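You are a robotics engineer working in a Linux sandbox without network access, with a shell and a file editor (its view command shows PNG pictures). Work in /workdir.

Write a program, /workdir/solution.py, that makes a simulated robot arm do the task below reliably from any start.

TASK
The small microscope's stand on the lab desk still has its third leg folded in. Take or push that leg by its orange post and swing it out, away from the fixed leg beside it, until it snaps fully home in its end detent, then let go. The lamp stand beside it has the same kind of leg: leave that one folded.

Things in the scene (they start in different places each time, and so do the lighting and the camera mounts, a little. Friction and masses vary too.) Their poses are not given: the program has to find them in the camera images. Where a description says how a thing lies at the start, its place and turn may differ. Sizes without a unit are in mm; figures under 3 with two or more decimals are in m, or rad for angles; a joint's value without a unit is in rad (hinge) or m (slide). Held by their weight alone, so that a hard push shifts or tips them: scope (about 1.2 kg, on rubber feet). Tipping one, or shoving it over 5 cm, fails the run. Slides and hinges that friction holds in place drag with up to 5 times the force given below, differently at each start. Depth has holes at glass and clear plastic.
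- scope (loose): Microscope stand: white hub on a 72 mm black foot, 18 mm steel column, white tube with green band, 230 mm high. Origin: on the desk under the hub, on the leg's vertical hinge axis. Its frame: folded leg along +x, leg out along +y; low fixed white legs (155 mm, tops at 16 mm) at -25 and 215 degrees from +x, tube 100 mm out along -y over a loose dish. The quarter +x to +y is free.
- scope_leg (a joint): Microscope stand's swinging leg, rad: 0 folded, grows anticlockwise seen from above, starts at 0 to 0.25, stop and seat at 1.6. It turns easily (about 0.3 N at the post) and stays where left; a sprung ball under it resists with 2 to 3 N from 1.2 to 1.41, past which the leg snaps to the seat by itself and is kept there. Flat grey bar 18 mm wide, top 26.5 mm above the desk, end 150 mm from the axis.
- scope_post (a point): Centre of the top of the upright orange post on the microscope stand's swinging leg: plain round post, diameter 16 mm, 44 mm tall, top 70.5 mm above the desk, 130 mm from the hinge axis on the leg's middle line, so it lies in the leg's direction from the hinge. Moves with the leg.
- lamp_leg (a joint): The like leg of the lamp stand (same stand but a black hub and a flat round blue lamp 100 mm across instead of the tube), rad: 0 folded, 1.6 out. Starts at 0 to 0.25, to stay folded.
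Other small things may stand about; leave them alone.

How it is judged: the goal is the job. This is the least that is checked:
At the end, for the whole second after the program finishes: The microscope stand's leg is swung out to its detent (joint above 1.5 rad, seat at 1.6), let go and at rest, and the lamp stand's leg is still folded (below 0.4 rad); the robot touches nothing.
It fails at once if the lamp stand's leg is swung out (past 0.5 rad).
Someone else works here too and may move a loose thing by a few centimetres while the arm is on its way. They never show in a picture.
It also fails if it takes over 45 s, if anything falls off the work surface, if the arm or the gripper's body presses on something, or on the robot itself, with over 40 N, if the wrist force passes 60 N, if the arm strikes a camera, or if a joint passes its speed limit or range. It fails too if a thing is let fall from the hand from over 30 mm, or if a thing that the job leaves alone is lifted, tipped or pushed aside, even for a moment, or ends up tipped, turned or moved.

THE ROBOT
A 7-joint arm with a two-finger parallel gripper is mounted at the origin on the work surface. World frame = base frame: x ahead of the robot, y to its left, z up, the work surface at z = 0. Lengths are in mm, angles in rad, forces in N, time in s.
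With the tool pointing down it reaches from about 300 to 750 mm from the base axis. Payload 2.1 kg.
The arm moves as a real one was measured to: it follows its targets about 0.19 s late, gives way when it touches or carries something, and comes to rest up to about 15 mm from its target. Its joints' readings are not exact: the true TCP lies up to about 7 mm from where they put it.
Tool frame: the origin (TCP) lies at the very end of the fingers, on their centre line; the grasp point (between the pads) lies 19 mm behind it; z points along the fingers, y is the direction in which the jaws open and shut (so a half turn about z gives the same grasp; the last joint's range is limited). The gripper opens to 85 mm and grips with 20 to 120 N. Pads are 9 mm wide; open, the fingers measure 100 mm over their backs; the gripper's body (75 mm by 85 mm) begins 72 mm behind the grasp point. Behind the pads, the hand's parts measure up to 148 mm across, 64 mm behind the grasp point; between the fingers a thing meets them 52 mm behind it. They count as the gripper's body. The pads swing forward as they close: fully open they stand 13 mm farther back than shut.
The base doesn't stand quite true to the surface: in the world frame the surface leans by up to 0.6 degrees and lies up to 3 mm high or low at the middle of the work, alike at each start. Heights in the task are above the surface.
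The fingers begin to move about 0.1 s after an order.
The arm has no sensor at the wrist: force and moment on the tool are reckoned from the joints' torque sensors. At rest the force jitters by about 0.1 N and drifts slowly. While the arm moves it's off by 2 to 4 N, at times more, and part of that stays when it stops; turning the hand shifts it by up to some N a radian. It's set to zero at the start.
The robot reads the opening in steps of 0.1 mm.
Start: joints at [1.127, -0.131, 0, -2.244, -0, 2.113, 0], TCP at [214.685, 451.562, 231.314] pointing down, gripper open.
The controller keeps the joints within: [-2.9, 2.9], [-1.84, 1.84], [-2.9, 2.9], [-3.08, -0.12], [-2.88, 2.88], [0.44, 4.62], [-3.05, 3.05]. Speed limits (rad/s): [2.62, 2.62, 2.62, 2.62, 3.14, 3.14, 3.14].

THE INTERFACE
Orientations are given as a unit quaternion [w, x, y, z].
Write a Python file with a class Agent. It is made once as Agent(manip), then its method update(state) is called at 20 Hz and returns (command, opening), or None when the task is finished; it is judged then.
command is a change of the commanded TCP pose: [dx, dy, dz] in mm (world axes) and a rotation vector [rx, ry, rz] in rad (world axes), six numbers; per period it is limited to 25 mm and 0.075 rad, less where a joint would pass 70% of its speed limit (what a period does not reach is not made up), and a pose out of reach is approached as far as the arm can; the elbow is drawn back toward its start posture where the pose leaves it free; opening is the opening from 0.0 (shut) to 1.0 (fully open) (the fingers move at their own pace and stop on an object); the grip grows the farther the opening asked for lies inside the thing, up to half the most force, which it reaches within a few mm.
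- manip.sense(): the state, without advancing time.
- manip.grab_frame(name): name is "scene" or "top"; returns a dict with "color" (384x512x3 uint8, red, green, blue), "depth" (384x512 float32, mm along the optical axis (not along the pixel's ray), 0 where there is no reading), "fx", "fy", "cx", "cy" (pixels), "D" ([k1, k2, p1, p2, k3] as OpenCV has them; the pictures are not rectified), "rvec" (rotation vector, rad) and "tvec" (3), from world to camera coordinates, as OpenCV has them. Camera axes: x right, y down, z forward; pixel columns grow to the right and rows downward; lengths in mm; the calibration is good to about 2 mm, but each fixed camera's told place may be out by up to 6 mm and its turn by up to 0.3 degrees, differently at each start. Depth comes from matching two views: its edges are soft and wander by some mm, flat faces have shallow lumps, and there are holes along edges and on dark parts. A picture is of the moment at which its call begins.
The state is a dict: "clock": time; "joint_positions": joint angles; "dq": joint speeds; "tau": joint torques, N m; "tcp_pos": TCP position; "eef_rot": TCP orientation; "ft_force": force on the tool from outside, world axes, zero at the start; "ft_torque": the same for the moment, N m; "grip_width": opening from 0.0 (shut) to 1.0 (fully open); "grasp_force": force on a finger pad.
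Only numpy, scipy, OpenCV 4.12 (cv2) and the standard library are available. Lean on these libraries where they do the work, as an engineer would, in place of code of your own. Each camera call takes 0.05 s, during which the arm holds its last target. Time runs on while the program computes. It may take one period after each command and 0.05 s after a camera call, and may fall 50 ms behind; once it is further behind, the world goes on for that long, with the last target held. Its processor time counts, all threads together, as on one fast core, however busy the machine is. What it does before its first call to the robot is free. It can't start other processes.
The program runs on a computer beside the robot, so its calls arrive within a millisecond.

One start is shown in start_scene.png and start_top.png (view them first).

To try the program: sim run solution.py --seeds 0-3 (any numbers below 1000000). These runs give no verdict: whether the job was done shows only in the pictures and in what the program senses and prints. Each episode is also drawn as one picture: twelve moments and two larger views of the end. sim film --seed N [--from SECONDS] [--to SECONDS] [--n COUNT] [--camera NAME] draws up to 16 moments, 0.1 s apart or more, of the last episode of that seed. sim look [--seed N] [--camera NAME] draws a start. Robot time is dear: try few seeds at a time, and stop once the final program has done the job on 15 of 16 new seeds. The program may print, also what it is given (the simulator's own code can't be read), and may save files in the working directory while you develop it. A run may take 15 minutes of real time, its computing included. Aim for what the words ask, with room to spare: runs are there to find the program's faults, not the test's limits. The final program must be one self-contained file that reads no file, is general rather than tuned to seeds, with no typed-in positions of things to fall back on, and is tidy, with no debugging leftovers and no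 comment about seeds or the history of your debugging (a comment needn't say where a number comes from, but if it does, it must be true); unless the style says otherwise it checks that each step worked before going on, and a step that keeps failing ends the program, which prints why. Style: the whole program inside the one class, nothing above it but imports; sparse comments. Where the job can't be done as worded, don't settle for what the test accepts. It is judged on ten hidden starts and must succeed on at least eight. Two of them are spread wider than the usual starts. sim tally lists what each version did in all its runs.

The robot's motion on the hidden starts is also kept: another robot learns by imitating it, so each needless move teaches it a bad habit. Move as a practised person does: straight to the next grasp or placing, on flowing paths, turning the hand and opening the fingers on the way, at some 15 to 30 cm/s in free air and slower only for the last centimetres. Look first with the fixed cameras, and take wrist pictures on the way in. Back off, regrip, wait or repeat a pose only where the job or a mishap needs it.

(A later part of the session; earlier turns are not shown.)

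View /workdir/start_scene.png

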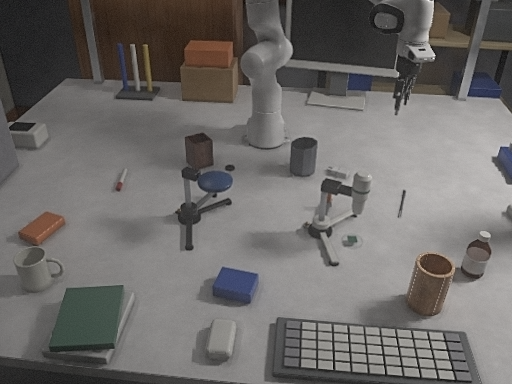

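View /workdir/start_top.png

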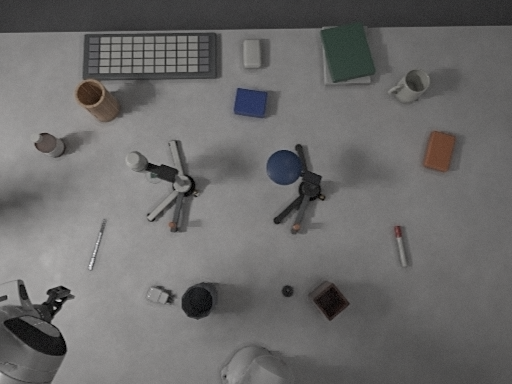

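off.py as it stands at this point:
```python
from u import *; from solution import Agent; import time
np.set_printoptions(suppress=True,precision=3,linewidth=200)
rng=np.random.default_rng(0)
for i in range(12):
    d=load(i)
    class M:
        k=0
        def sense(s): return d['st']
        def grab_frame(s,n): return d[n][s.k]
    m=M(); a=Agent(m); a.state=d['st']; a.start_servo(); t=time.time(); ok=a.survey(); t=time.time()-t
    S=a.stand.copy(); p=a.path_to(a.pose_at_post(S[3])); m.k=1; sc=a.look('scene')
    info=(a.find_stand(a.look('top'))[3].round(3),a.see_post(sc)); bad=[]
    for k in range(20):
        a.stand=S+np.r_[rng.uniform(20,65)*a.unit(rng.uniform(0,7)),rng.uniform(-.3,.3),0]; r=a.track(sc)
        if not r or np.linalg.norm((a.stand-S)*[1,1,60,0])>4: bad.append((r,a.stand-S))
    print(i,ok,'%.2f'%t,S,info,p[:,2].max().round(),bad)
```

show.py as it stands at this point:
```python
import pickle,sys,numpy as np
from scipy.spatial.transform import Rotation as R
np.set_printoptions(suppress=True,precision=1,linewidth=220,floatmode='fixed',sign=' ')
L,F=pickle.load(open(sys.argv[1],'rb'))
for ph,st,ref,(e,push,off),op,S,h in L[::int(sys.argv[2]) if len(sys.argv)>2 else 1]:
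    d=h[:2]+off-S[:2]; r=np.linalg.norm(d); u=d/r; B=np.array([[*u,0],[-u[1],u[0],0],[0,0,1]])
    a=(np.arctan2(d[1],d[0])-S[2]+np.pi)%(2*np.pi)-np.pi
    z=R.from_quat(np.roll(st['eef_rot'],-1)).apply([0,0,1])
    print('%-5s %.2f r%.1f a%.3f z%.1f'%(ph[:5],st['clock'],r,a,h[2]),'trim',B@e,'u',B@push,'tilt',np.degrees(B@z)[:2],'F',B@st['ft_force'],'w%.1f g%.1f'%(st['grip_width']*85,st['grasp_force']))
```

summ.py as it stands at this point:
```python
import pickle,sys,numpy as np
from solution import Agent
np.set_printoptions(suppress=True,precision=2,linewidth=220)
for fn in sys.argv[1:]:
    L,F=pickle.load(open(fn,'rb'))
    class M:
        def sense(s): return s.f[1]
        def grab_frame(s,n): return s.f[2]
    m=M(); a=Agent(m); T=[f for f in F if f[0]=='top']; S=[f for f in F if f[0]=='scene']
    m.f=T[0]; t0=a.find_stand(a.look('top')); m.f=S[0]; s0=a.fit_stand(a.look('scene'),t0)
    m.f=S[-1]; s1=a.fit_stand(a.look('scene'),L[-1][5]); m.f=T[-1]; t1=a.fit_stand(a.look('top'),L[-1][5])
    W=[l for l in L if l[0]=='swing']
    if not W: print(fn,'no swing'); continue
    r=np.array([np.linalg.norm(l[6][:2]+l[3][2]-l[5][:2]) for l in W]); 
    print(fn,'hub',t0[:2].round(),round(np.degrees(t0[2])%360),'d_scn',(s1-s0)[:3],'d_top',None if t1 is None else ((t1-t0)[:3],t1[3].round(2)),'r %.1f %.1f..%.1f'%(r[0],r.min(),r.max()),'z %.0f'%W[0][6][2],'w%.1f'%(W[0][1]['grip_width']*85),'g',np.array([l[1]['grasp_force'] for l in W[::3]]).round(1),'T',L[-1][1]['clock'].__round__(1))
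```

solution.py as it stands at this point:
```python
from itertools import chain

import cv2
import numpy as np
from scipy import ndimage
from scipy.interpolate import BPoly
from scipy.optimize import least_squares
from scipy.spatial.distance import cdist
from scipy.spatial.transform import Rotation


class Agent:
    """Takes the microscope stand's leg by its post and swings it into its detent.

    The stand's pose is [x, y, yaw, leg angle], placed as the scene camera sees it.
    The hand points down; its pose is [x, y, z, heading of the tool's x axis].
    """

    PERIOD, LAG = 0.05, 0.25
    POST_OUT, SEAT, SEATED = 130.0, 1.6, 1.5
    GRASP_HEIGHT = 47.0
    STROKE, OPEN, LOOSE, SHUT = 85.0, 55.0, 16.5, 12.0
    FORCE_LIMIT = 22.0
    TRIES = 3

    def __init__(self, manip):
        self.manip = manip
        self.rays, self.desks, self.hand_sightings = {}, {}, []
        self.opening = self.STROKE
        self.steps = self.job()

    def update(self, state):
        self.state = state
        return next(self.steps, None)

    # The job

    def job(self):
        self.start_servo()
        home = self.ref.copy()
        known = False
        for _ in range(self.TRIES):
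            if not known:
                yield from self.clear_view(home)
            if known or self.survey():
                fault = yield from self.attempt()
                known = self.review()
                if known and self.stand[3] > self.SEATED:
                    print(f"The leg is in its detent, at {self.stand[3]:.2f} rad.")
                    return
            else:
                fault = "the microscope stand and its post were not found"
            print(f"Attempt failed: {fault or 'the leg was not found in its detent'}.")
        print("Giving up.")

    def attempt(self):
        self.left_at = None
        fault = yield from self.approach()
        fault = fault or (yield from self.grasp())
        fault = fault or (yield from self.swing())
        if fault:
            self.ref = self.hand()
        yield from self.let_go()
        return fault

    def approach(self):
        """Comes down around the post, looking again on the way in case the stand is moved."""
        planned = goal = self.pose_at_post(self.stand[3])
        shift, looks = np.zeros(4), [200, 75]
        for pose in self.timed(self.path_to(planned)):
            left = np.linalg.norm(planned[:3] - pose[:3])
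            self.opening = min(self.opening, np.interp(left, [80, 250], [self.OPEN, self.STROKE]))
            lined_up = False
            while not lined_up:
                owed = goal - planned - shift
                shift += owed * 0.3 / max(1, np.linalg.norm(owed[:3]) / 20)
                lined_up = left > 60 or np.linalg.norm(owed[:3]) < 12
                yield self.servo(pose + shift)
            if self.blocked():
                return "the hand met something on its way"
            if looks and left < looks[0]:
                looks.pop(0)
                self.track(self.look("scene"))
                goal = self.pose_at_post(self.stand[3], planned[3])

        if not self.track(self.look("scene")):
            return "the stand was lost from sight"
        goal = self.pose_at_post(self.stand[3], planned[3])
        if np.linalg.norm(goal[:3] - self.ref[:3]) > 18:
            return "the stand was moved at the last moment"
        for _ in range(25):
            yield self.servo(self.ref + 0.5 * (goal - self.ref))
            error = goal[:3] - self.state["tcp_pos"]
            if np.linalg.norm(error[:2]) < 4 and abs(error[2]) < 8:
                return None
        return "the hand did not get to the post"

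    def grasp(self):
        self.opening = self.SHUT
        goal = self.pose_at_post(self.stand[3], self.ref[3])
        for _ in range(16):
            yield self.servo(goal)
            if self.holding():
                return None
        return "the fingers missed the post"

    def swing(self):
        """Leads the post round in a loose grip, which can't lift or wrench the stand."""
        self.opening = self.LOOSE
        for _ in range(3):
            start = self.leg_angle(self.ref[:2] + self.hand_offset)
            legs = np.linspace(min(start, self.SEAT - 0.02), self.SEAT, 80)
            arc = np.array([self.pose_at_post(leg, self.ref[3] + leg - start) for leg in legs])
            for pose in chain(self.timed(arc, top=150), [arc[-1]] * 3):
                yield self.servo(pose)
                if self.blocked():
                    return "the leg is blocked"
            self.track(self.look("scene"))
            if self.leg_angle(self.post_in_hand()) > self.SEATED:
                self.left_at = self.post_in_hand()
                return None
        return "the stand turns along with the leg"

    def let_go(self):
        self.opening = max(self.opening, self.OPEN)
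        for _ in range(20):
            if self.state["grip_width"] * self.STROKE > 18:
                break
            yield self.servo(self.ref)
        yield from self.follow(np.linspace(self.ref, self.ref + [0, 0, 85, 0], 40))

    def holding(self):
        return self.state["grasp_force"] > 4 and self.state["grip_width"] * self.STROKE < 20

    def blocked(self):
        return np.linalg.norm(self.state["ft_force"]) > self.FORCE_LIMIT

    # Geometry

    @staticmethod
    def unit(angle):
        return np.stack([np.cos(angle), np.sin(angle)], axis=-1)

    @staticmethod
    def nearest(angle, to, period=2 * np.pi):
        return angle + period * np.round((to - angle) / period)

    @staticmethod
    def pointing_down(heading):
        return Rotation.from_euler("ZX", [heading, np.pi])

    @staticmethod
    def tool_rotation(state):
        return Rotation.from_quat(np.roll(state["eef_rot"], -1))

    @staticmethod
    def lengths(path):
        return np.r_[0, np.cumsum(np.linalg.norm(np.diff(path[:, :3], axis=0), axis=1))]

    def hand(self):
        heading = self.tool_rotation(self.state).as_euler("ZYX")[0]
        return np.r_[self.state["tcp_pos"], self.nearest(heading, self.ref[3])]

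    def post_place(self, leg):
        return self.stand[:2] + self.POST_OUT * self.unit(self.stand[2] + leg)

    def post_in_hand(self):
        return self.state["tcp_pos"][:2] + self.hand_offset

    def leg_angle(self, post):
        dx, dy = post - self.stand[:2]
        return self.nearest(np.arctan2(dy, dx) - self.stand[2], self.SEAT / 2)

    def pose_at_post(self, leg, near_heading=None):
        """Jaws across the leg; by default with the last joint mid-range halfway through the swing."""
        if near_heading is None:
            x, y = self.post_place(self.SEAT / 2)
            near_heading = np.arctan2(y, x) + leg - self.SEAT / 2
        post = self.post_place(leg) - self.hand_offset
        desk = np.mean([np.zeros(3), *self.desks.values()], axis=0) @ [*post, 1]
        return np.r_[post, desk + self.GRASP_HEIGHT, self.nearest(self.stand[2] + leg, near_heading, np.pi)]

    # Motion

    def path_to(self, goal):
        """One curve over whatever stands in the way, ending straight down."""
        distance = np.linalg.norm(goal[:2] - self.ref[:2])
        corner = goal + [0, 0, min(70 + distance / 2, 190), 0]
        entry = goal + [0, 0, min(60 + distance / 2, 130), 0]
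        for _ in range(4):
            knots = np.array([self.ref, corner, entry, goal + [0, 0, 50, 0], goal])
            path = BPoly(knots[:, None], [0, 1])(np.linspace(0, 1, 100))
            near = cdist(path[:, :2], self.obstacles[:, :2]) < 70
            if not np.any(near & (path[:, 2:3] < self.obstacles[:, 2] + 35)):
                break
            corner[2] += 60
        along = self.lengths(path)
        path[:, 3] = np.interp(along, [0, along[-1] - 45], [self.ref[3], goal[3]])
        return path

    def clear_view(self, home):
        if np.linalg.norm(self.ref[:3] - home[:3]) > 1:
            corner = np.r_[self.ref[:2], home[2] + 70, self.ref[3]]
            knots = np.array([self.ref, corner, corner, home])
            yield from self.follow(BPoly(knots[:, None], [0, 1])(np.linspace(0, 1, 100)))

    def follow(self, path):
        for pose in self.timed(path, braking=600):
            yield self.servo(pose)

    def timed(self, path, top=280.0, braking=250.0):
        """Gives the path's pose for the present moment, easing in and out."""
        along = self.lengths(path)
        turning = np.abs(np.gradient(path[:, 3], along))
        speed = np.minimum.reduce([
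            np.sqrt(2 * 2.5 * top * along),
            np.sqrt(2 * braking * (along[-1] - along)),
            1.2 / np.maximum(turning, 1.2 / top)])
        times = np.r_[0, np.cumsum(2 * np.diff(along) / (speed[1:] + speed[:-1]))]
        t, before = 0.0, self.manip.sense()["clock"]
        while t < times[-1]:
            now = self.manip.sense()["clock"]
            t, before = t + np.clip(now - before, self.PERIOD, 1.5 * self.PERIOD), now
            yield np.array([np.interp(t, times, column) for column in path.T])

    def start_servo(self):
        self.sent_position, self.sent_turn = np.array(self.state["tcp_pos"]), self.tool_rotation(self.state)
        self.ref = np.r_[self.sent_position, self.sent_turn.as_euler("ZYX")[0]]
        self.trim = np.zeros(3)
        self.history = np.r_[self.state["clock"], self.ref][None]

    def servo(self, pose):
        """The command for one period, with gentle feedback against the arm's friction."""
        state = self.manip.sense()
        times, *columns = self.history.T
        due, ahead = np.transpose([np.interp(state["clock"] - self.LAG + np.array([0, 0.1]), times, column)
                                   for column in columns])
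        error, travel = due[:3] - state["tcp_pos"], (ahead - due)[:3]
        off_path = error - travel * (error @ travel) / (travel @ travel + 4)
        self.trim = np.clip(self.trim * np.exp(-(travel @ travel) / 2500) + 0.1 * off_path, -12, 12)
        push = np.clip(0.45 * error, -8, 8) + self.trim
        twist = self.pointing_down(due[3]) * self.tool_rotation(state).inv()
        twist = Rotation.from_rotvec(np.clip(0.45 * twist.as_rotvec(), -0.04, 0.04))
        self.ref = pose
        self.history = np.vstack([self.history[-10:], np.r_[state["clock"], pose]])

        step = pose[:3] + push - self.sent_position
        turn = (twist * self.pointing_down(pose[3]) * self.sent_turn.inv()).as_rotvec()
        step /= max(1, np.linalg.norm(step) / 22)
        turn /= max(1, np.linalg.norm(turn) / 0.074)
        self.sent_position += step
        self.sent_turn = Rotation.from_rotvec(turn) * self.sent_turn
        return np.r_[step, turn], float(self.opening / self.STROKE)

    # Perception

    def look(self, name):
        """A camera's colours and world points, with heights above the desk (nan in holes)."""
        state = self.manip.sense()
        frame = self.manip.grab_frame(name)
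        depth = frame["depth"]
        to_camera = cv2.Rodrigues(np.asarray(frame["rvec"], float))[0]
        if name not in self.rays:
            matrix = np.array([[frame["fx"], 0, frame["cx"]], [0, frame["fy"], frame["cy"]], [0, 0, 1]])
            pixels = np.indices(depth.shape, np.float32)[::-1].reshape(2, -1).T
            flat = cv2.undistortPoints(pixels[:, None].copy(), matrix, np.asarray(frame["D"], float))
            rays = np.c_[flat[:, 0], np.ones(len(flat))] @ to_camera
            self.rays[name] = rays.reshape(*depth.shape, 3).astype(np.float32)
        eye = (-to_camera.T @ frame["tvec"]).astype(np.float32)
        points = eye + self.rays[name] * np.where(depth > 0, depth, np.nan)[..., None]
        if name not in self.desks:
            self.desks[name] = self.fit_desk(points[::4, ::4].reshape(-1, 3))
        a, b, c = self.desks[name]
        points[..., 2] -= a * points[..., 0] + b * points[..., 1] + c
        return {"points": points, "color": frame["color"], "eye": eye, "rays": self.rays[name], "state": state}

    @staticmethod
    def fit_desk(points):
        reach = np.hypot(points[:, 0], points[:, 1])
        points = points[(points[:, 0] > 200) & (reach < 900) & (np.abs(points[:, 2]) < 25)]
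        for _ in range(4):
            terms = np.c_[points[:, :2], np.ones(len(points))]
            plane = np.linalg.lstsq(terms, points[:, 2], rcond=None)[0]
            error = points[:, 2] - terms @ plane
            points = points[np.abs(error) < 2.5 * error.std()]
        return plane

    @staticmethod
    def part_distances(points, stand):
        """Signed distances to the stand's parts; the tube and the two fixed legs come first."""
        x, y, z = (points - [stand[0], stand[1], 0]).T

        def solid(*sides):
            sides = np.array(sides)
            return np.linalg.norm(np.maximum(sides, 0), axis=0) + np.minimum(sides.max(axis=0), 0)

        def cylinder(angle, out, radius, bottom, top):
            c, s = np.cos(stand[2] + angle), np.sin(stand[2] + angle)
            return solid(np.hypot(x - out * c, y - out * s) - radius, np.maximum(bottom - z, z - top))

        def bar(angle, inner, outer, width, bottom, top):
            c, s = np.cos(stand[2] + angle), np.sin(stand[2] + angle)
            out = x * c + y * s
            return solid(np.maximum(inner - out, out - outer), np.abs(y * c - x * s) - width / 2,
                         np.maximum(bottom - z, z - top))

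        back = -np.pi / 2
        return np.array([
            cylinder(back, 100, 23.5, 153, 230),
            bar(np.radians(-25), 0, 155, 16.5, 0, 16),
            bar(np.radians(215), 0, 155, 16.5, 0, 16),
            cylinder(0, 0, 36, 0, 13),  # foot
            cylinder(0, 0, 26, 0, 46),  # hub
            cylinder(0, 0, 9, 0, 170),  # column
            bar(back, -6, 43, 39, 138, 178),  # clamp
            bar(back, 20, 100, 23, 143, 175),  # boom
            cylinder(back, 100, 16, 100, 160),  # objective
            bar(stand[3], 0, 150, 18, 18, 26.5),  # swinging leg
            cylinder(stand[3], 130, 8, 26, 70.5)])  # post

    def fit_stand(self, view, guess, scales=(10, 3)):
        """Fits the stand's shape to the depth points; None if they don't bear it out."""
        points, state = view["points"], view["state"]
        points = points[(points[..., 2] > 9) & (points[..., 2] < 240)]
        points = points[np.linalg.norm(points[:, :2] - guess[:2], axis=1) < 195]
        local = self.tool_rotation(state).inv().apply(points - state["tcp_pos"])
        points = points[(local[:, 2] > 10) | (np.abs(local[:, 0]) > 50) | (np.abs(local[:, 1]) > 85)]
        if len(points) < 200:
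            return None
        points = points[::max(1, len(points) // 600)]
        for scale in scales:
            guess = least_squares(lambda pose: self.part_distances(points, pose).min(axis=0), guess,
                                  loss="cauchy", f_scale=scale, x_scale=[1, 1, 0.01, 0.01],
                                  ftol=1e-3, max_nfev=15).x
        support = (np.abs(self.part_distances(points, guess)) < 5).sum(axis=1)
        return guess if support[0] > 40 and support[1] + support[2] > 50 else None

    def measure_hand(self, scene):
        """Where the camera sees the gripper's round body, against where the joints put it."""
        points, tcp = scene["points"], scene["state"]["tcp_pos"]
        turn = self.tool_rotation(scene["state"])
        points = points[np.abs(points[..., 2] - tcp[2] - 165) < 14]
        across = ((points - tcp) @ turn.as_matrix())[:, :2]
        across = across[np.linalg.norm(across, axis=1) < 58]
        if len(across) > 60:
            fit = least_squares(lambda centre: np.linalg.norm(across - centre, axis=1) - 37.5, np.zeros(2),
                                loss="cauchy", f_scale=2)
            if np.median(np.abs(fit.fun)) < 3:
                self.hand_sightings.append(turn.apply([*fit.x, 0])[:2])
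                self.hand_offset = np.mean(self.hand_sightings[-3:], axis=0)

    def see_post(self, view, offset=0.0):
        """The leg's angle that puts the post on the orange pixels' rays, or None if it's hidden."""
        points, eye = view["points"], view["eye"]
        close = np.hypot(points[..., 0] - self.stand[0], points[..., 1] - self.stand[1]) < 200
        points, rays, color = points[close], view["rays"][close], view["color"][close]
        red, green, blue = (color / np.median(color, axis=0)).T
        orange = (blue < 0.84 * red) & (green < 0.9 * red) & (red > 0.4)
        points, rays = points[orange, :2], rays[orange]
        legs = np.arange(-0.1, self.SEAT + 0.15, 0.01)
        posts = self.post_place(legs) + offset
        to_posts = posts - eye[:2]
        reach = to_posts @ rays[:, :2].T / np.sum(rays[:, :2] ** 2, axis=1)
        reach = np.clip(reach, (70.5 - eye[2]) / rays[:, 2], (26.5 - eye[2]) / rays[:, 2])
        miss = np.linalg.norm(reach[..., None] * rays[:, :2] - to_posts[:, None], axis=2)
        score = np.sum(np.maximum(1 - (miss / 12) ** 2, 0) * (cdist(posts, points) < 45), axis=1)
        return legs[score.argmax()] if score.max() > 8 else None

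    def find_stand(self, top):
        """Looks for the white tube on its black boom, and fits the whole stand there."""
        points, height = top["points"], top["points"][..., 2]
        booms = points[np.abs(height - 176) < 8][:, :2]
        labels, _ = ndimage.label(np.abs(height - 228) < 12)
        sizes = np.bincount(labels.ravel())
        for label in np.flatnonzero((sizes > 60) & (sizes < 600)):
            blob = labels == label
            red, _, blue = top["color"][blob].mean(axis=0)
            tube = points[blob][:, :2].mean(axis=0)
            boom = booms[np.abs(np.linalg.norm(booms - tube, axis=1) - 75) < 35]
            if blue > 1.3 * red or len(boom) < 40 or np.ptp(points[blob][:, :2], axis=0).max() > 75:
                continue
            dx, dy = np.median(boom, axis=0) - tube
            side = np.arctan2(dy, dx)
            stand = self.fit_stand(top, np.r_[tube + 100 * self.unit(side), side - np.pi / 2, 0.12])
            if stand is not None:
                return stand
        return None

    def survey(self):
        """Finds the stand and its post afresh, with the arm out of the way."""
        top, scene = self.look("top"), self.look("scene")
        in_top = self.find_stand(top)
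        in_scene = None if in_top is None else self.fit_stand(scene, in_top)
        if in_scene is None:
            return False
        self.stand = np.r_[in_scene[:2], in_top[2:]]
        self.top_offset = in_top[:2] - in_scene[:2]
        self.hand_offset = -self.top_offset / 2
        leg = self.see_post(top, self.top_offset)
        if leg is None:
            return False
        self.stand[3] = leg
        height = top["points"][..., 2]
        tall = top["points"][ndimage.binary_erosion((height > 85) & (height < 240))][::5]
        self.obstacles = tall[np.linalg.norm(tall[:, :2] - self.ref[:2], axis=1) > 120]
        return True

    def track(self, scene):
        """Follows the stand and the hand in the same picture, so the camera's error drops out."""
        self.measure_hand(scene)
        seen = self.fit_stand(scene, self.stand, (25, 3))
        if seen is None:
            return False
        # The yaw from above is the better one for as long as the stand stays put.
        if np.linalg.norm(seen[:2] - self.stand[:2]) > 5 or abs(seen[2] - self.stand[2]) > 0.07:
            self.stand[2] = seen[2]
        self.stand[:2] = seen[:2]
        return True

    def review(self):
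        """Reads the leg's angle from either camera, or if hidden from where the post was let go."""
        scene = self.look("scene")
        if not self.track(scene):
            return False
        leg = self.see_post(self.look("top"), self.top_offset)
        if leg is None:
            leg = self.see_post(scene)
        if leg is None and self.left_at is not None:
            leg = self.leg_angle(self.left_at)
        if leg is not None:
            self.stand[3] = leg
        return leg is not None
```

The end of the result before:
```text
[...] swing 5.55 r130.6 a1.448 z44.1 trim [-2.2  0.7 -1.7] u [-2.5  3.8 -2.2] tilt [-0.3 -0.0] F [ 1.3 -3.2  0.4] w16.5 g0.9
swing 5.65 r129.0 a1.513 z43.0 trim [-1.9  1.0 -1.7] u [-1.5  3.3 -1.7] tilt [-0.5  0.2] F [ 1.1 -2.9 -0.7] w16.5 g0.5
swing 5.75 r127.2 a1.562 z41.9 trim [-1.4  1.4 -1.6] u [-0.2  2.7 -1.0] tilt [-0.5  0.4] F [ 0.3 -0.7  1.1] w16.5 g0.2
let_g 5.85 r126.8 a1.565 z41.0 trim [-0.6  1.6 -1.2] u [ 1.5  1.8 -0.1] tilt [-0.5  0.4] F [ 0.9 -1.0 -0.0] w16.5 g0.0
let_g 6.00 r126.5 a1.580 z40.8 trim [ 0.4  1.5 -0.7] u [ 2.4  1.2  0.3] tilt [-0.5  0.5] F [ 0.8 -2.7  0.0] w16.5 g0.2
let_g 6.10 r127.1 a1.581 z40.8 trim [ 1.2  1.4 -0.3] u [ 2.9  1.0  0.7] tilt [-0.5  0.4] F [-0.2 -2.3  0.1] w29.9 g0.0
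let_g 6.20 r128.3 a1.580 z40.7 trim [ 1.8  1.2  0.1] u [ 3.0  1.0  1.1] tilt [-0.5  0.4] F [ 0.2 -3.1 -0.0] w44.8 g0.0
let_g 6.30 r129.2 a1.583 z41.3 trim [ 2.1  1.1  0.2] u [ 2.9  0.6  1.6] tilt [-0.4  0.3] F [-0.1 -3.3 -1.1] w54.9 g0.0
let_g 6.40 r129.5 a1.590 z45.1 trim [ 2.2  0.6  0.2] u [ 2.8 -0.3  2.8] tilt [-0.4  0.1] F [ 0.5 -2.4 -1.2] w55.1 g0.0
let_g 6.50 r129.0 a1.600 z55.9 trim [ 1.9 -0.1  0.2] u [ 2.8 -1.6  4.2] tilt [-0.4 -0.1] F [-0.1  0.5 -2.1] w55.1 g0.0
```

```bash
cd /workdir; python - <<'E'
s=open('solution.py').read()
def sub(a,b,new):
    global s
    i=s.index(a); j=s.index(b,i); s=s[:i]+new+s[j:]
def rep(a,b):
    global s
    assert a in s,a
    s=s.replace(a,b)
rep("STROKE, OPEN, LOOSE, SHUT = 85.0, 55.0, 16.5, 12.0","STROKE, OPEN, SHUT = 85.0, 55.0, 11.0")
rep("    FORCE_LIMIT = 22.0\n","    PRESSES, FORCE_LIMIT = (8.0, 14.0), 28.0\n")
sub('    def grasp','    def holding','''    def grasp(self):
        self.opening = self.SHUT
        goal = self.pose_at_post(self.stand[3], self.ref[3])
        readings = []
        for _ in range(16):
            readings.append(self.state["ft_force"][2])
            yield self.servo(goal)
            if self.holding():
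                self.force_zero = np.mean(readings[:6])
                return None
        return "the fingers missed the post"

    def swing(self):
        """Leads the post round the hinge, bearing down a little so that the stand doesn't skate."""
        for press in self.PRESSES:
            start = self.leg_angle(self.ref[:2] + self.hand_offset)
            out = np.linalg.norm(self.post_in_hand() - self.stand[:2])
            legs = np.linspace(start, max(self.SEAT, start + 0.05), 80)
            arc = np.tile(self.ref, (len(legs), 1))
            arc[:, :2] = self.stand[:2] - self.hand_offset + out * self.unit(self.stand[2] + legs)
            arc[:, 3] += legs - start
            for pose in chain(self.timed(arc, top=150), [arc[-1]] * 3):
                yield self.servo(pose, press)
                self.stand[3] = self.leg_angle(self.post_in_hand())
                if self.blocked():
                    return "the leg is blocked"
                if not self.holding():
                    return "the post slipped from the fingers"
            self.track(self.look("scene"))
            if self.leg_angle(self.post_in_hand()) > self.SEATED:
                self.left_at = self.post_in_hand()
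                return None
        self.skating = True
        return "the stand turns along with the leg"

    def let_go(self):
        self.opening = max(self.opening, self.OPEN)
        self.trim[2] = 0
        for _ in range(20):
            if self.state["grip_width"] * self.STROKE > 18:
                break
            yield self.servo(self.ref)
        yield from self.follow(np.linspace(self.ref, self.ref + [0, 0, 85, 0], 40))

''')
rep('''        known = False
''','''        known = self.skating = False
''')
rep('''detent'}.")
''','''detent'}.")
            if self.skating:
                break
''')
rep('''    def servo(self, pose):
        """The command for one period, with gentle feedback against the arm's friction."""''','''    def servo(self, pose, press=None):
        """One period's command: trims out the arm's friction, or keeps a downward force if given."""''')
sub('        off_path = error','        push = np.clip','''        if press is None:
            off_path = error - travel * (error @ travel) / (travel @ travel + 4)
            self.trim = np.clip(self.trim * np.exp(-(travel @ travel) / 2500) + 0.1 * off_path, -12, 12)
        else:
            excess = state["ft_force"][2] - self.force_zero - press
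            self.trim = np.r_[0.93 * self.trim[:2], np.clip(self.trim[2] + 0.15 * excess, -18, 6)]
''')
sub('        for scale in scales:','        support =','''        place, leg = guess[:3], guess[3]
        for scale in scales:
            place = least_squares(lambda p: self.part_distances(points, [*p, leg]).min(axis=0), place,
                                  loss="cauchy", f_scale=scale, x_scale=[1, 1, 0.01],
                                  ftol=1e-3, max_nfev=15).x
        stand = np.r_[place, leg]
''')
rep("self.part_distances(points, guess))","self.part_distances(points, stand))"); rep("return guess if support","return stand if support")
sub('        in_top = self.find_stand','        height = top["points"][..., 2]\n        tall','''        self.stand = self.find_stand(top)
        leg = None if self.stand is None else self.see_post(top)
        in_top = None if leg is None else self.fit_stand(top, np.r_[self.stand[:3], leg], (3,))
        in_scene = None if in_top is None else self.fit_stand(scene, in_top)
        if in_scene is None:
            return False
        self.stand = np.r_[in_scene[:2], in_top[2:]]
        self.top_offset, self.yaw_offset = in_top[:2] - in_scene[:2], in_top[2] - in_scene[2]
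        self.hand_offset = -self.top_offset / 2
''')
sub('        if seen is None:','    def review','''        if seen is not None:
            self.stand = seen + [0, 0, self.yaw_offset, 0]
        return seen is not None

''')
open('solution.py','w').write(s)
E
sed -i "s/'g',np.array(\[l\[1\]\['grasp_force'\] for l in W\[::3\]\]).round(1)/'gmin %.0f'%min(l[1]['grasp_force'] for l in W[1:]),'Fz',np.array([l[1]['ft_force'][2] for l in W[::4]]).round().astype(int)/" summ.py
python off.py
for p in 3.0 8.0 14.0; do echo PRESS $p; cat solution.py wrap.txt | sed "s/= (8.0, 14.0)/= ($p, 14.0)/" > dev.py; for s in 0 2; do sim run dev.py --seeds $s; done > o.txt; grep "peaks\|post scn\|Attempt\|Error" o.txt | sed 's/peaks.*limit)//'; python summ.py $(grep -o 'data/r.*pkl' o.txt); done
```

```text
0 True 0.12 [577.454 299.99   -4.333   0.04 ] (np.float64(0.12), np.float64(0.019999999999999934)) 232.0 []
1 True 0.10 [ 577.947 -161.326   -3.837    0.17 ] (np.float64(0.12), None) 231.0 []
2 True 0.10 [476.768  97.461  -4.176   0.16 ] (np.float64(0.12), np.float64(0.1599999999999999)) 232.0 []
3 True 0.20 [ 559.717 -165.479   -3.485    0.15 ] (np.float64(0.12), np.float64(0.12999999999999987)) 232.0 []
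4 True 0.11 [593.191 326.411  -3.712   0.18 ] (np.float64(0.12), np.float64(0.19999999999999982)) 232.0 []
5 True 0.11 [ 627.02  -233.618   -4.019    0.21 ] (np.float64(0.12), np.float64(0.19999999999999982)) 232.0 []
6 True 0.13 [508.811 249.915  -3.604   0.2  ] (np.float64(0.12), np.float64(0.20999999999999983)) 231.0 []
7 True 0.10 [ 630.263 -282.213   -4.187    0.12 ] (np.float64(0.12), np.float64(0.0999999999999999)) 232.0 []
8 True 0.10 [595.523 273.992  -3.6     0.07 ] (np.float64(0.12), np.float64(0.059999999999999915)) 232.0 []
9 True 0.11 [ 669.699 -221.794   -4.054    0.19 ] (np.float64(0.12), np.float64(0.17999999999999985)) 232.0 []
10 True 0.12 [637.429 186.724  -4.107   0.16 ] (np.float64(0.12), None) 232.0 []
11 True 0.11 [651.126 265.773  -4.388   0.1  ] (np.float64(0.12), np.float64(0.0999999999999999)) 232.0 []
PRESS 3.0
  : {'wrist_N': 6.53, 'joint_speed': 0.43}
      post scn 0.039999999999999925 None
      post scn 1.5499999999999992 1.586
  : {'wrist_N': 7.71, 'joint_speed': 0.47}
      post scn 0.1599999999999999 None
      post scn 1.599999999999999 1.55
data/r_15221.pkl hub [591. 303.] 110 d_scn [ 1.48 -2.55  0.02] d_top (array([ 2.96, -6.55,  0.09]), np.float64(1.55)) r 131.7 131.7..133.7 z 50 w12.7 gmin 57 Fz [2 3 3 5 4 1 3 2 2 3 2] T 6.3
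data/r_26216.pkl hub [486.  94.] 122 d_scn [ 0.73 -0.32  0.01] d_top (array([-0.22,  0.98,  0.01]), np.float64(1.6)) r 129.7 129.6..136.3 z 46 w12.9 gmin 59 Fz [ 6  4  7  7  4  3  4  5 -4  2] T 6.0
PRESS 8.0
  : {'wrist_N': 10.97, 'joint_speed': 0.43}
      post scn 0.039999999999999925 None
      post scn 1.589999999999999 1.612
  : {'wrist_N': 12.48, 'joint_speed': 0.47}
      post scn 0.1599999999999999 None
      post scn 1.589999999999999 1.561
data/r_15221.pkl hub [591. 303.] 110 d_scn [ 0.03 -1.49  0.01] d_top (array([ 1.31, -5.42,  0.07]), np.float64(1.59)) r 131.7 131.7..134.9 z 50 w12.7 gmin 57 Fz [2 4 5 8 7 5 8 7 6 8 7] T 6.3
data/r_26216.pkl hub [486.  94.] 122 d_scn [ 0.53 -0.13  0.01] d_top (array([-0.77,  1.88,  0.  ]), np.float64(1.59)) r 129.7 129.6..136.8 z 46 w12.9 gmin 59 Fz [ 6  4 11 12  9  8 10  9  1  7] T 6.0
PRESS 14.0
  : {'wrist_N': 16.96, 'joint_speed': 0.43}
      post scn 0.039999999999999925 None
      post scn 1.599999999999999 1.616
  : {'wrist_N': 19.34, 'joint_speed': 0.47}
      post scn 0.1599999999999999 None
      post scn 1.5799999999999992 1.566
data/r_15221.pkl hub [591. 303.] 110 d_scn [-0.48 -1.09  0.  ] d_top (array([ 1.28, -5.37,  0.08]), np.float64(1.6)) r 131.7 131.7..135.6 z 50 w12.7 gmin 57 Fz [ 2  5  8 12 12 10 14 13 13 13 13] T 6.3
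data/r_26216.pkl hub [486.  94.] 122 d_scn [ 1.08 -0.31  0.01] d_top (array([-0.07,  2.51, -0.  ]), np.float64(1.58)) r 129.7 129.6..137.2 z 46 w12.9 gmin 59 Fz [ 6  4 15 17 16 15 17 14  7 12] T 6.0
```

```bash
cd /workdir; python - <<'E'
s=open('solution.py').read()
def sub(a,b,new):
    global s
    i=s.index(a); j=s.index(b,i); s=s[:i]+new+s[j:]
def rep(a,b):
    global s
    assert a in s,a
    s=s.replace(a,b)
rep("guess, scales=(10, 3)):","guess, scales=(10, 3), with_leg=False):")
sub('        place, leg = guess','        support =','''        free, fixed = np.split(guess, [4 if with_leg else 3])
        for scale in scales:
            free = least_squares(lambda p: self.part_distances(points, [*p, *fixed]).min(axis=0), free,
                                 loss="cauchy", f_scale=scale, x_scale=[1, 1, 0.01, 0.01][:len(free)],
                                 ftol=1e-3, max_nfev=15).x
        stand = np.r_[free, fixed]
''')
rep("            stand = self.fit_stand(top, np.r_[tube + 100 * self.unit(side), side - np.pi / 2, 0.12])","            guess = np.r_[tube + 100 * self.unit(side), side - np.pi / 2, 0.12]\n            stand = self.fit_stand(top, guess, with_leg=True)")
open('solution.py','w').write(s)
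E
cat solution.py wrap.txt > dev.py; sim run dev.py --seeds 4-11 > o.txt; grep "^seed.*:.*s)\|peaks\|detent\|Attempt\|Error" o.txt | sed 's/peaks.*limit)//'; python summ.py $(grep -o 'data/r.*pkl' o.txt); grep post o.txt | grep -v "None$"
```

```text
seed 4: ran (7.05 s)
  : {'wrist_N': 10.74, 'joint_speed': 0.44}
    The leg is in its detent, at 1.59 rad.
seed 5: ran (9.3 s)
  : {'wrist_N': 11.71, 'joint_speed': 0.45}
    Attempt failed: the stand turns along with the leg.
seed 6: ran (6.95 s)
  : {'wrist_N': 11.34, 'joint_speed': 0.48}
    The leg is in its detent, at 1.57 rad.
seed 7: ran (9.7 s)
  : {'wrist_N': 10.09, 'joint_speed': 0.43}
    Attempt failed: the stand turns along with the leg.
seed 8: ran (7.4 s)
  : {'wrist_N': 10.86, 'joint_speed': 0.45}
    The leg is in its detent, at 1.63 rad.
seed 9: ran (8.5 s)
  : {'wrist_N': 10.68, 'joint_speed': 0.44}
    The leg is in its detent, at 1.59 rad.
  : {'wrist_N': 10.59, 'joint_speed': 0.45}
    The leg is in its detent, at 1.61 rad.
seed 11: ran (7.75 s)
  : {'wrist_N': 10.24, 'joint_speed': 0.41}
    The leg is in its detent, at 1.58 rad.
data/r_05143.pkl hub [595. 329.] 147 d_scn [-0.24  0.17 -0.01] d_top None r 130.2 130.1..136.4 z 46 w12.9 gmin 59 Fz [6 5 7 9 8 7 7 2 5 8] T 5.7
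data/r_07980.pkl hub [ 629. -228.] 129 d_scn [-1.02  7.1   0.38] d_top (array([0.03, 5.52, 0.41]), np.float64(1.48)) r 130.4 130.3..132.3 z 46 w13.0 gmin 59 Fz [ 9  8 10  6  4  4  4  7  7 10  9  9 10  9] T 7.9
data/r_27615.pkl hub [502. 253.] 153 d_scn [ 1.48 -3.24  0.04] d_top (array([-0.97, -1.03,  0.01]), np.float64(1.57)) r 130.2 130.2..135.0 z 46 w13.0 gmin 59 Fz [ 8  4 10 10  8  7  0  5  7 10] T 5.5
data/r_09364.pkl hub [ 634. -287.] 120 d_scn [7.39 6.67 0.61] d_top (array([9.71, 4.12, 0.66]), np.float64(1.28)) r 131.4 127.5..132.7 z 48 w12.9 gmin 59 Fz [ 8  6  9  8  6  2  3  6  5  8  9 11  7  7  9] T 8.3
data/r_39121.pkl hub [594. 274.] 154 d_scn [-1.91  0.91 -0.02] d_top (array([-0.94, -0.79, -0.01]), np.float64(1.63)) r 130.0 129.9..136.2 z 44 w13.1 gmin 59 Fz [5 5 7 9 8 8 5 1 7 6] T 6.0
data/r_02682.pkl hub [ 678. -223.] 128 d_scn [ 1.37 -0.58  0.02] d_top (array([ 0.  , -1.76,  0.02]), np.float64(1.59)) r 130.8 130.8..137.8 z 48 w12.9 gmin 58 Fz [6 4 7 6 3 0 2 3 5 7] T 7.1
data/r_34865.pkl hub [638. 181.] 125 d_scn [-0.07  0.68 -0.  ] d_top (array([-1.09, -0.4 , -0.01]), np.float64(1.61)) r 130.8 130.8..136.6 z 45 w12.7 gmin 56 Fz [7 5 7 8 7 9 8 5 3 6] T 6.2
data/r_06832.pkl hub [648. 273.] 110 d_scn [2.25 0.07 0.01] d_top (array([  6.47, -13.13,   0.17]), np.float64(1.58)) r 132.9 132.3..134.1 z 47 w12.7 gmin 56 Fz [4 4 8 9 8 8 9 9 8 8] T 6.3
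      post top None 1.594
      post scn 1.589999999999999 1.594
      post top None 1.605
      post scn 1.5699999999999992 1.605
      post top None 1.609
      post scn 1.629999999999999 1.609
      post top None 1.548
      post scn 1.589999999999999 1.548
      post top None 1.614
      post scn 1.609999999999999 1.614
      post top None 1.59
      post scn 1.5799999999999992 1.59
```

```bash
cd /workdir; python show.py data/r_09364.pkl 2 | sed -n 38,78p; python show.py data/r_07980.pkl 2 | sed -n 40,72p; grep -A22 "^seed [57]:" o.txt | grep "fit\|post"
```

View /workdir/pics

```text
grasp 3.95 r131.4 a0.119 z49.1 trim [-3.1 -4.9  0.3] u [-3.5 -5.8  0.5] tilt [ 0.2  0.8] F [-0.7  2.3  1.4] w55.1 g0.0
grasp 4.05 r131.8 a0.111 z48.0 trim [-3.3 -5.2  0.4] u [-3.9 -5.7  0.6] tilt [ 0.3  0.6] F [-0.4  2.2  0.3] w55.1 g0.0
grasp 4.15 r131.9 a0.102 z48.1 trim [-3.6 -5.2  0.5] u [-4.3 -4.9  0.7] tilt [ 0.4  0.4] F [-0.7  3.1  0.6] w41.6 g0.0
grasp 4.25 r131.7 a0.095 z48.3 trim [-3.9 -4.9  0.5] u [-4.6 -4.0  0.6] tilt [ 0.4  0.3] F [-1.3  3.9  0.2] w26.7 g0.0
swing 4.35 r131.4 a0.093 z48.2 trim [-3.7 -4.3  0.5] u [-4.4 -3.3  0.6] tilt [ 0.5  0.1] F [ 3.5  5.3  8.4] w12.9 g56.9
swing 4.45 r131.5 a0.089 z48.3 trim [-3.2 -3.8 -0.9] u [-3.9 -2.5 -0.8] tilt [ 0.6 -0.1] F [ 1.5  3.7  5.4] w12.9 g59.4
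swing 4.55 r131.5 a0.090 z48.3 trim [-2.8 -3.2 -1.8] u [-3.5 -2.1 -1.7] tilt [ 0.7 -0.1] F [ 1.4  2.6  5.9] w12.9 g59.4
swing 4.65 r131.4 a0.093 z48.3 trim [-2.4 -2.8 -2.6] u [-2.4 -0.8 -2.5] tilt [ 0.6 -0.0] F [ 4.5  1.2  6.7] w12.9 g59.5
swing 4.75 r131.4 a0.115 z48.2 trim [-2.1 -2.4 -2.6] u [-2.2  0.7 -2.4] tilt [ 0.7  0.1] F [ 4.3  2.4  8.7] w12.9 g59.7
swing 4.85 r131.4 a0.186 z48.2 trim [-2.0 -1.9 -2.5] u [-2.1  1.2 -2.3] tilt [ 1.0  0.1] F [ 5.2  0.5  7.7] w12.9 g59.6
swing 4.95 r131.5 a0.297 z48.1 trim [-1.9 -1.5 -2.8] u [-2.0  1.0 -2.7] tilt [ 1.3  0.1] F [ 5.8  0.4  8.1] w12.9 g59.6
swing 5.05 r131.6 a0.422 z48.1 trim [-1.8 -1.0 -3.1] u [-1.9  0.8 -2.9] tilt [ 1.4 -0.2] F [ 5.3  0.3  7.3] w12.9 g59.7
swing 5.15 r131.7 a0.544 z48.0 trim [-1.6 -0.7 -3.8] u [-1.8  0.6 -3.5] tilt [ 1.2 -0.3] F [ 4.6 -1.0  6.4] w12.9 g59.8
swing 5.25 r131.8 a0.663 z47.9 trim [-1.5 -0.4 -4.4] u [-1.6  0.6 -4.2] tilt [ 1.0 -0.4] F [ 4.7 -0.6  6.8] w12.9 g59.8
swing 5.35 r131.9 a0.779 z48.0 trim [-1.3 -0.2 -6.2] u [-1.5  0.7 -5.9] tilt [ 0.7 -0.4] F [ 0.8 -0.6  2.0] w12.9 g59.3
swing 5.45 r131.9 a0.889 z47.8 trim [-1.2 -0.1 -8.7] u [-1.4  1.1 -8.4] tilt [ 0.0 -0.4] F [-1.9 -1.6  0.6] w12.9 g59.1
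swing 5.55 r131.9 a0.998 z47.7 trim [ -1.0   0.0 -10.8] u [ -1.2   1.5 -10.5] tilt [-0.3 -0.2] F [ 2.1 -0.6  3.0] w12.9 g59.2
swing 5.65 r131.9 a1.115 z47.6 trim [ -0.9   0.1 -12.1] u [ -1.1   1.5 -11.7] tilt [-0.6  0.1] F [ 0.3  0.4  5.0] w12.9 g59.1
swing 5.75 r132.0 a1.226 z47.5 trim [ -0.7   0.2 -13.1] u [ -1.0   1.7 -12.6] tilt [-0.7  0.3] F [ 1.1 -2.2  6.5] w12.9 g59.1
swing 5.85 r132.5 a1.325 z47.6 trim [ -0.6   0.2 -14.4] u [ -1.1   2.1 -14.0] tilt [-0.6  0.3] F [ 2.0 -1.6  4.5] w12.9 g59.1
swing 5.95 r132.5 a1.425 z47.5 trim [ -0.5   0.3 -15.3] u [ -1.0   1.3 -14.8] tilt [-0.6  0.5] F [ 1.9  1.1  5.4] w12.9 g59.1
swing 6.05 r131.1 a1.504 z47.2 trim [ -0.4   0.3 -16.0] u [ -0.3   0.7 -15.4] tilt [-0.7  0.7] F [ 1.6 -0.3  6.8] w12.9 g59.2
swing 6.15 r129.7 a1.555 z46.7 trim [ -0.3   0.2 -16.2] u [  0.4   0.5 -15.4] tilt [-0.7  0.7] F [ 0.9 -1.2  7.5] w12.9 g59.3
swing 6.25 r128.9 a1.585 z46.5 trim [ -0.3   0.2 -16.4] u [  0.8   0.3 -15.5] tilt [-0.6  0.7] F [ 1.2 -0.5  8.4] w12.9 g59.4
swing 6.35 r132.4 a1.272 z46.5 trim [ -0.3   0.2 -17.1] u [  1.1   0.1 -16.2] tilt [-0.6  0.7] F [ 1.3 -1.0  9.2] w12.9 g59.4
swing 6.50 r132.2 a1.276 z46.6 trim [ -0.2   0.2 -18.0] u [  1.2  -0.0 -17.1] tilt [-0.6  0.7] F [ 1.7 -1.2  9.9] w12.9 g59.4
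swing 6.60 r132.0 a1.279 z46.6 trim [ -0.2   0.1 -18.0] u [  0.6  -0.1 -17.1] tilt [-0.6  0.7] F [ 1.8 -0.7 10.9] w12.9 g59.4
swing 6.70 r131.4 a1.294 z46.7 trim [ -0.2   0.1 -18.0] u [  0.3  -0.2 -17.2] tilt [-0.5  0.8] F [ 0.0 -1.6  7.8] w12.9 g59.3
swing 6.80 r130.0 a1.328 z46.9 trim [ -0.1   0.1 -18.0] u [  1.0   0.2 -17.3] tilt [-0.5  0.8] F [ 0.9 -0.1  6.9] w12.9 g59.2
swing 6.90 r128.4 a1.383 z46.9 trim [ -0.1   0.1 -18.0] u [  1.7   1.1 -17.3] tilt [-0.5  0.8] F [-0.9 -1.5  6.5] w12.9 g59.2
swing 7.00 r127.5 a1.449 z46.6 trim [ -0.1   0.1 -18.0] u [  2.1   1.8 -17.1] tilt [-0.6  0.8] F [-1.0 -1.7  6.7] w12.9 g59.2
swing 7.10 r127.6 a1.511 z46.2 trim [ -0.1   0.1 -18.0] u [  2.1   1.6 -17.0] tilt [-0.5  0.7] F [-0.5 -0.8  8.8] w12.9 g59.3
swing 7.20 r128.0 a1.560 z46.0 trim [ -0.1   0.1 -18.0] u [  1.9   1.1 -16.9] tilt [-0.5  0.7] F [-0.7 -2.9  9.0] w12.9 g59.4
swing 7.30 r128.2 a1.588 z45.8 trim [ -0.0   0.1 -18.0] u [  1.8   0.6 -16.8] tilt [-0.5  0.7] F [-1.1 -2.0  9.3] w12.9 g59.5
let_g 7.45 r132.5 a1.296 z45.9 trim [ 0.8  0.0  0.5] u [ 2.7 -0.1  1.7] tilt [-0.5  0.7] F [-1.5 -2.7  9.1] w12.9 g59.4
let_g 7.55 r132.2 a1.296 z46.5 trim [ 1.1 -0.1  0.6] u [ 3.2 -0.2  1.5] tilt [-0.5  0.6] F [-0.0 -0.6  1.0] w18.8 g0.0
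let_g 7.65 r132.1 a1.288 z46.3 trim [ 1.2 -0.0  0.5] u [ 1.4  0.1  0.3] tilt [-0.5  0.4] F [-0.8  0.6  0.9] w33.6 g0.0
let_g 7.75 r132.2 a1.285 z46.3 trim [ 1.3  0.1  0.5] u [ 1.5  0.4  0.2] tilt [-0.5  0.3] F [-0.6 -0.2  1.3] w48.6 g0.0
let_g 7.85 r132.2 a1.291 z47.7 trim [ 1.3  0.1  0.4] u [ 1.5  0.1  1.2] tilt [-0.5  0.3] F [-0.7 -0.0 -0.5] w54.9 g0.0
let_g 7.95 r132.3 a1.303 z53.7 trim [ 1.1 -0.1  0.4] u [ 1.3 -0.9  3.1] tilt [-0.4  0.2] F [ 0.3 -0.7 -2.0] w55.1 g0.0
let_g 8.05 r132.5 a1.318 z67.9 trim [ 0.8 -0.7  0.3] u [ 0.8 -2.4  4.5] tilt [-0.4  0.2] F [ 0.1  1.1 -2.9] w55.1 g0.0
grasp 4.15 r130.4 a0.227 z45.6 trim [-4.7 -3.6  0.4] u [-4.9 -2.8  0.5] tilt [ 0.4  0.3] F [-3.4  2.2  1.7] w19.2 g0.5
swing 4.25 r130.4 a0.224 z45.7 trim [-4.1 -3.1 -0.3] u [-4.3 -2.2 -0.2] tilt [ 0.5  0.1] F [-0.3  2.2  4.8] w13.0 g59.4
swing 4.35 r130.5 a0.223 z45.6 trim [-3.5 -2.7 -1.1] u [-3.7 -1.7 -0.9] tilt [ 0.5 -0.0] F [-0.3  2.0  6.4] w13.0 g59.6
swing 4.45 r130.4 a0.224 z45.6 trim [-3.0 -2.3 -1.5] u [-3.1 -0.9 -1.4] tilt [ 0.6 -0.1] F [-0.0  0.3  7.5] w13.0 g59.7
swing 4.55 r130.3 a0.236 z45.6 trim [-2.7 -2.0 -1.5] u [-2.7  0.2 -1.3] tilt [ 0.6 -0.1] F [ 2.7  1.0  9.7] w13.0 g60.1
swing 4.65 r130.4 a0.288 z45.5 trim [-2.4 -1.6 -1.5] u [-2.5  0.9 -1.3] tilt [ 0.7 -0.1] F [ 4.5 -2.0  8.8] w13.0 g60.1
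swing 4.75 r130.7 a0.384 z45.5 trim [-2.2 -1.2 -1.7] u [-2.4  0.7 -1.5] tilt [ 0.9 -0.1] F [ 4.9 -2.2  8.2] w13.0 g60.0
swing 4.85 r131.1 a0.505 z45.5 trim [-2.0 -0.8 -2.5] u [-2.3  0.5 -2.3] tilt [ 1.0 -0.3] F [ 3.6 -3.2  6.2] w13.0 g60.0
swing 4.95 r131.5 a0.627 z45.4 trim [-1.8 -0.5 -3.5] u [-2.3  0.5 -3.2] tilt [ 0.9 -0.4] F [ 0.8 -3.0  6.0] w13.0 g60.1
swing 5.05 r131.7 a0.741 z45.7 trim [-1.6 -0.2 -5.7] u [-2.2  0.8 -5.5] tilt [ 0.3 -0.5] F [-3.0 -3.0 -0.1] w13.0 g59.2
swing 5.15 r131.8 a0.848 z45.5 trim [-1.4 -0.0 -8.1] u [-2.0  1.4 -7.9] tilt [-0.1 -0.4] F [-3.4 -1.6  2.4] w13.0 g59.4
swing 5.25 r131.8 a0.962 z45.3 trim [-1.2  0.1 -9.8] u [-1.8  1.6 -9.6] tilt [-0.3 -0.1] F [-1.8 -1.9  3.4] w13.0 g59.6
swing 5.35 r131.9 a1.079 z45.3 trim [ -1.0   0.2 -11.7] u [ -1.7   1.6 -11.4] tilt [-0.6  0.1] F [-0.7 -1.0  4.2] w13.0 g59.5
swing 5.45 r132.1 a1.189 z45.2 trim [ -0.9   0.3 -13.3] u [ -1.6   2.0 -13.0] tilt [-0.6  0.2] F [-1.4  0.1  3.4] w13.0 g59.5
swing 5.55 r132.3 a1.287 z45.0 trim [ -0.7   0.3 -14.5] u [ -1.6   2.7 -14.1] tilt [-0.5  0.2] F [-1.0 -1.0  4.8] w13.0 g59.5
swing 5.65 r131.9 a1.388 z45.0 trim [ -0.6   0.3 -15.5] u [ -1.3   2.3 -15.0] tilt [-0.5  0.3] F [ 0.4  0.3  5.3] w13.0 g59.5
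swing 5.75 r130.6 a1.477 z44.9 trim [ -0.5   0.3 -16.2] u [ -0.6   1.3 -15.8] tilt [-0.5  0.6] F [ 0.1 -0.4  7.9] w13.0 g59.7
swing 5.85 r130.8 a1.528 z44.3 trim [ -0.4   0.3 -16.5] u [ -0.6   1.5 -15.7] tilt [-0.4  0.4] F [ 0.8 -0.7 10.1] w13.0 g59.9
swing 5.95 r130.7 a1.558 z44.2 trim [ -0.3   0.3 -16.4] u [ -0.5   1.8 -15.6] tilt [-0.3  0.3] F [ 0.3 -3.0  9.8] w13.0 g59.9
swing 6.05 r131.2 a1.324 z44.3 trim [ -0.3   0.3 -17.1] u [ -0.3   1.9 -16.4] tilt [-0.3  0.2] F [-0.6 -2.4  9.2] w13.0 g59.9
swing 6.20 r131.1 a1.329 z44.5 trim [ -0.2   0.2 -18.0] u [ -0.3   1.8 -17.3] tilt [-0.2  0.2] F [ 1.3 -2.7  9.2] w13.0 g59.9
swing 6.30 r131.1 a1.332 z44.4 trim [ -0.2   0.2 -18.0] u [ -0.2   1.7 -17.3] tilt [-0.2  0.3] F [ 1.6 -2.7  9.3] w13.0 g59.9
swing 6.40 r131.1 a1.346 z44.4 trim [ -0.2   0.2 -18.0] u [ -0.2   1.6 -17.3] tilt [-0.2  0.3] F [ 0.8 -4.5  8.9] w13.0 g59.9
swing 6.50 r130.9 a1.377 z44.7 trim [ -0.1   0.1 -18.0] u [ -0.0   2.3 -17.4] tilt [-0.1  0.2] F [-0.8 -2.8  9.2] w13.0 g59.8
swing 6.60 r130.6 a1.420 z44.8 trim [ -0.1   0.1 -18.0] u [  0.0   3.8 -17.5] tilt [-0.1  0.1] F [ 1.0 -3.6  7.6] w13.0 g59.8
swing 6.70 r130.7 a1.462 z44.4 trim [ -0.1   0.1 -18.0] u [ -0.1   4.7 -17.3] tilt [-0.0 -0.1] F [ 1.2 -4.3 10.5] w13.0 g59.9
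swing 6.80 r130.8 a1.499 z44.0 trim [ -0.1   0.1 -18.0] u [ -0.1   4.7 -17.1] tilt [-0.1 -0.3] F [ 1.8 -4.5 10.1] w13.0 g60.0
swing 6.90 r130.7 a1.529 z43.9 trim [ -0.1   0.1 -18.0] u [  0.0   4.1 -17.1] tilt [-0.1 -0.3] F [ 2.1 -6.0  9.7] w13.0 g60.0
let_g 7.05 r133.2 a1.432 z44.1 trim [ 0.1  1.3  0.4] u [ 0.5  3.9  1.2] tilt [-0.1 -0.1] F [ 1.7 -4.4  9.0] w13.0 g59.9
let_g 7.15 r133.1 a1.441 z44.7 trim [ 0.2  1.4  0.4] u [ 0.6  3.4  1.0] tilt [-0.1  0.0] F [ 0.8  0.5 -0.7] w19.0 g0.0
let_g 7.25 r132.5 a1.441 z44.6 trim [ 0.3  1.1  0.4] u [ 0.6 -0.4  0.0] tilt [-0.1  0.0] F [ 1.4  0.3 -0.3] w33.9 g0.0
let_g 7.35 r132.2 a1.441 z44.6 trim [ 0.5  0.4  0.3] u [ 0.8 -1.1 -0.0] tilt [-0.1  0.0] F [ 1.6  0.2 -0.8] w48.7 g0.0
let_g 7.45 r132.2 a1.443 z45.3 trim [ 0.6 -0.3  0.3] u [ 1.0 -1.9  1.3] tilt [-0.1  0.1] F [ 2.0 -0.5 -1.7] w54.9 g0.0
    fit - top 0.1 [ 629.108 -227.949   -4.026    0.237] 23ms
      post scn 0.23999999999999985 None
    fit - top 0.1 [ 628.978 -227.961   -4.027    0.24 ] 7ms
    fit - scn 0.1 [ 626.057 -232.879   -4.031    0.24 ] 16ms
    fit approach scn 2.35 [ 625.665 -232.972   -4.035    0.24 ] 16ms
    fit approach scn 2.95 [ 626.613 -233.348   -4.032    0.24 ] 13ms
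    fit approach scn 3.75 [ 626.594 -233.047   -4.025    0.24 ] 16ms
    fit swing scn 6.1 [ 624.594 -231.149   -3.744    1.569] 25ms
    fit swing scn 7.0 [ 619.733 -223.734   -3.553    1.54 ] 20ms
    fit review scn 7.95 [ 625.776 -226.496   -3.634    1.54 ] 24ms
      post top None None
      post scn 1.479999999999999 None
    fit - top 0.1 [ 633.668 -286.594   -4.181    0.074] 20ms
      post scn 0.1099999999999999 None
    fit - top 0.1 [ 633.511 -286.215   -4.187    0.11 ] 16ms
    fit - scn 0.1 [ 631.102 -283.128   -4.198    0.11 ] 15ms
    fit approach scn 2.5 [ 630.992 -282.718   -4.202    0.11 ] 16ms
    fit approach scn 3.1 [ 629.903 -282.207   -4.211    0.11 ] 24ms
    fit approach scn 3.9 [ 630.166 -283.096   -4.203    0.11 ] 16ms
    fit swing scn 6.4 [ 635.093 -284.385   -3.898    1.599] 23ms
    fit swing scn 7.4 [ 636.295 -278.976   -3.569    1.595] 26ms
    fit review scn 8.35 [ 638.127 -277.46    -3.576    1.595] 24ms
      post top None None
      post scn 1.2799999999999991 None
```

```text
51M	/workdir/pics
1.8M	/workdir/pics/film_14_0.png
1.7M	/workdir/pics/film_14_1.png
1.8M	/workdir/pics/film_16_0.png
1.8M	/workdir/pics/film_16_1.png
1.6M	/workdir/pics/film_19_2.png
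1.7M	/workdir/pics/film_19_3.png
1.7M	/workdir/pics/film_19_4.png
1.8M	/workdir/pics/film_27_0.png
1.7M	/workdir/pics/film_27_1.png
1.7M	/workdir/pics/film_27_2.png
1.7M	/workdir/pics/film_27_3.png
1.8M	/workdir/pics/film_31_0.png
1.7M	/workdir/pics/film_31_1.png
1.7M	/workdir/pics/film_31_2.png
1.7M	/workdir/pics/film_31_3.png
1.8M	/workdir/pics/film_32_0.png
1.7M	/workdir/pics/film_33_2.png
1.8M	/workdir/pics/film_34_0.png
1.7M	/workdir/pics/film_35_2.png
1.8M	/workdir/pics/film_36_0.png
1.7M	/workdir/pics/film_37_2.png
1.8M	/workdir/pics/film_45_10.png
1.7M	/workdir/pics/film_45_11.png
1.8M	/workdir/pics/film_45_4.png
1.8M	/workdir/pics/film_45_5.png
1.7M	/workdir/pics/film_45_6.png
1.7M	/workdir/pics/film_45_7.png
1.7M	/workdir/pics/film_45_8.png
1.8M	/workdir/pics/film_45_9.png
668K	/workdir/pics/part_0_0.png
700K	/workdir/pics/part_1_0.png
```

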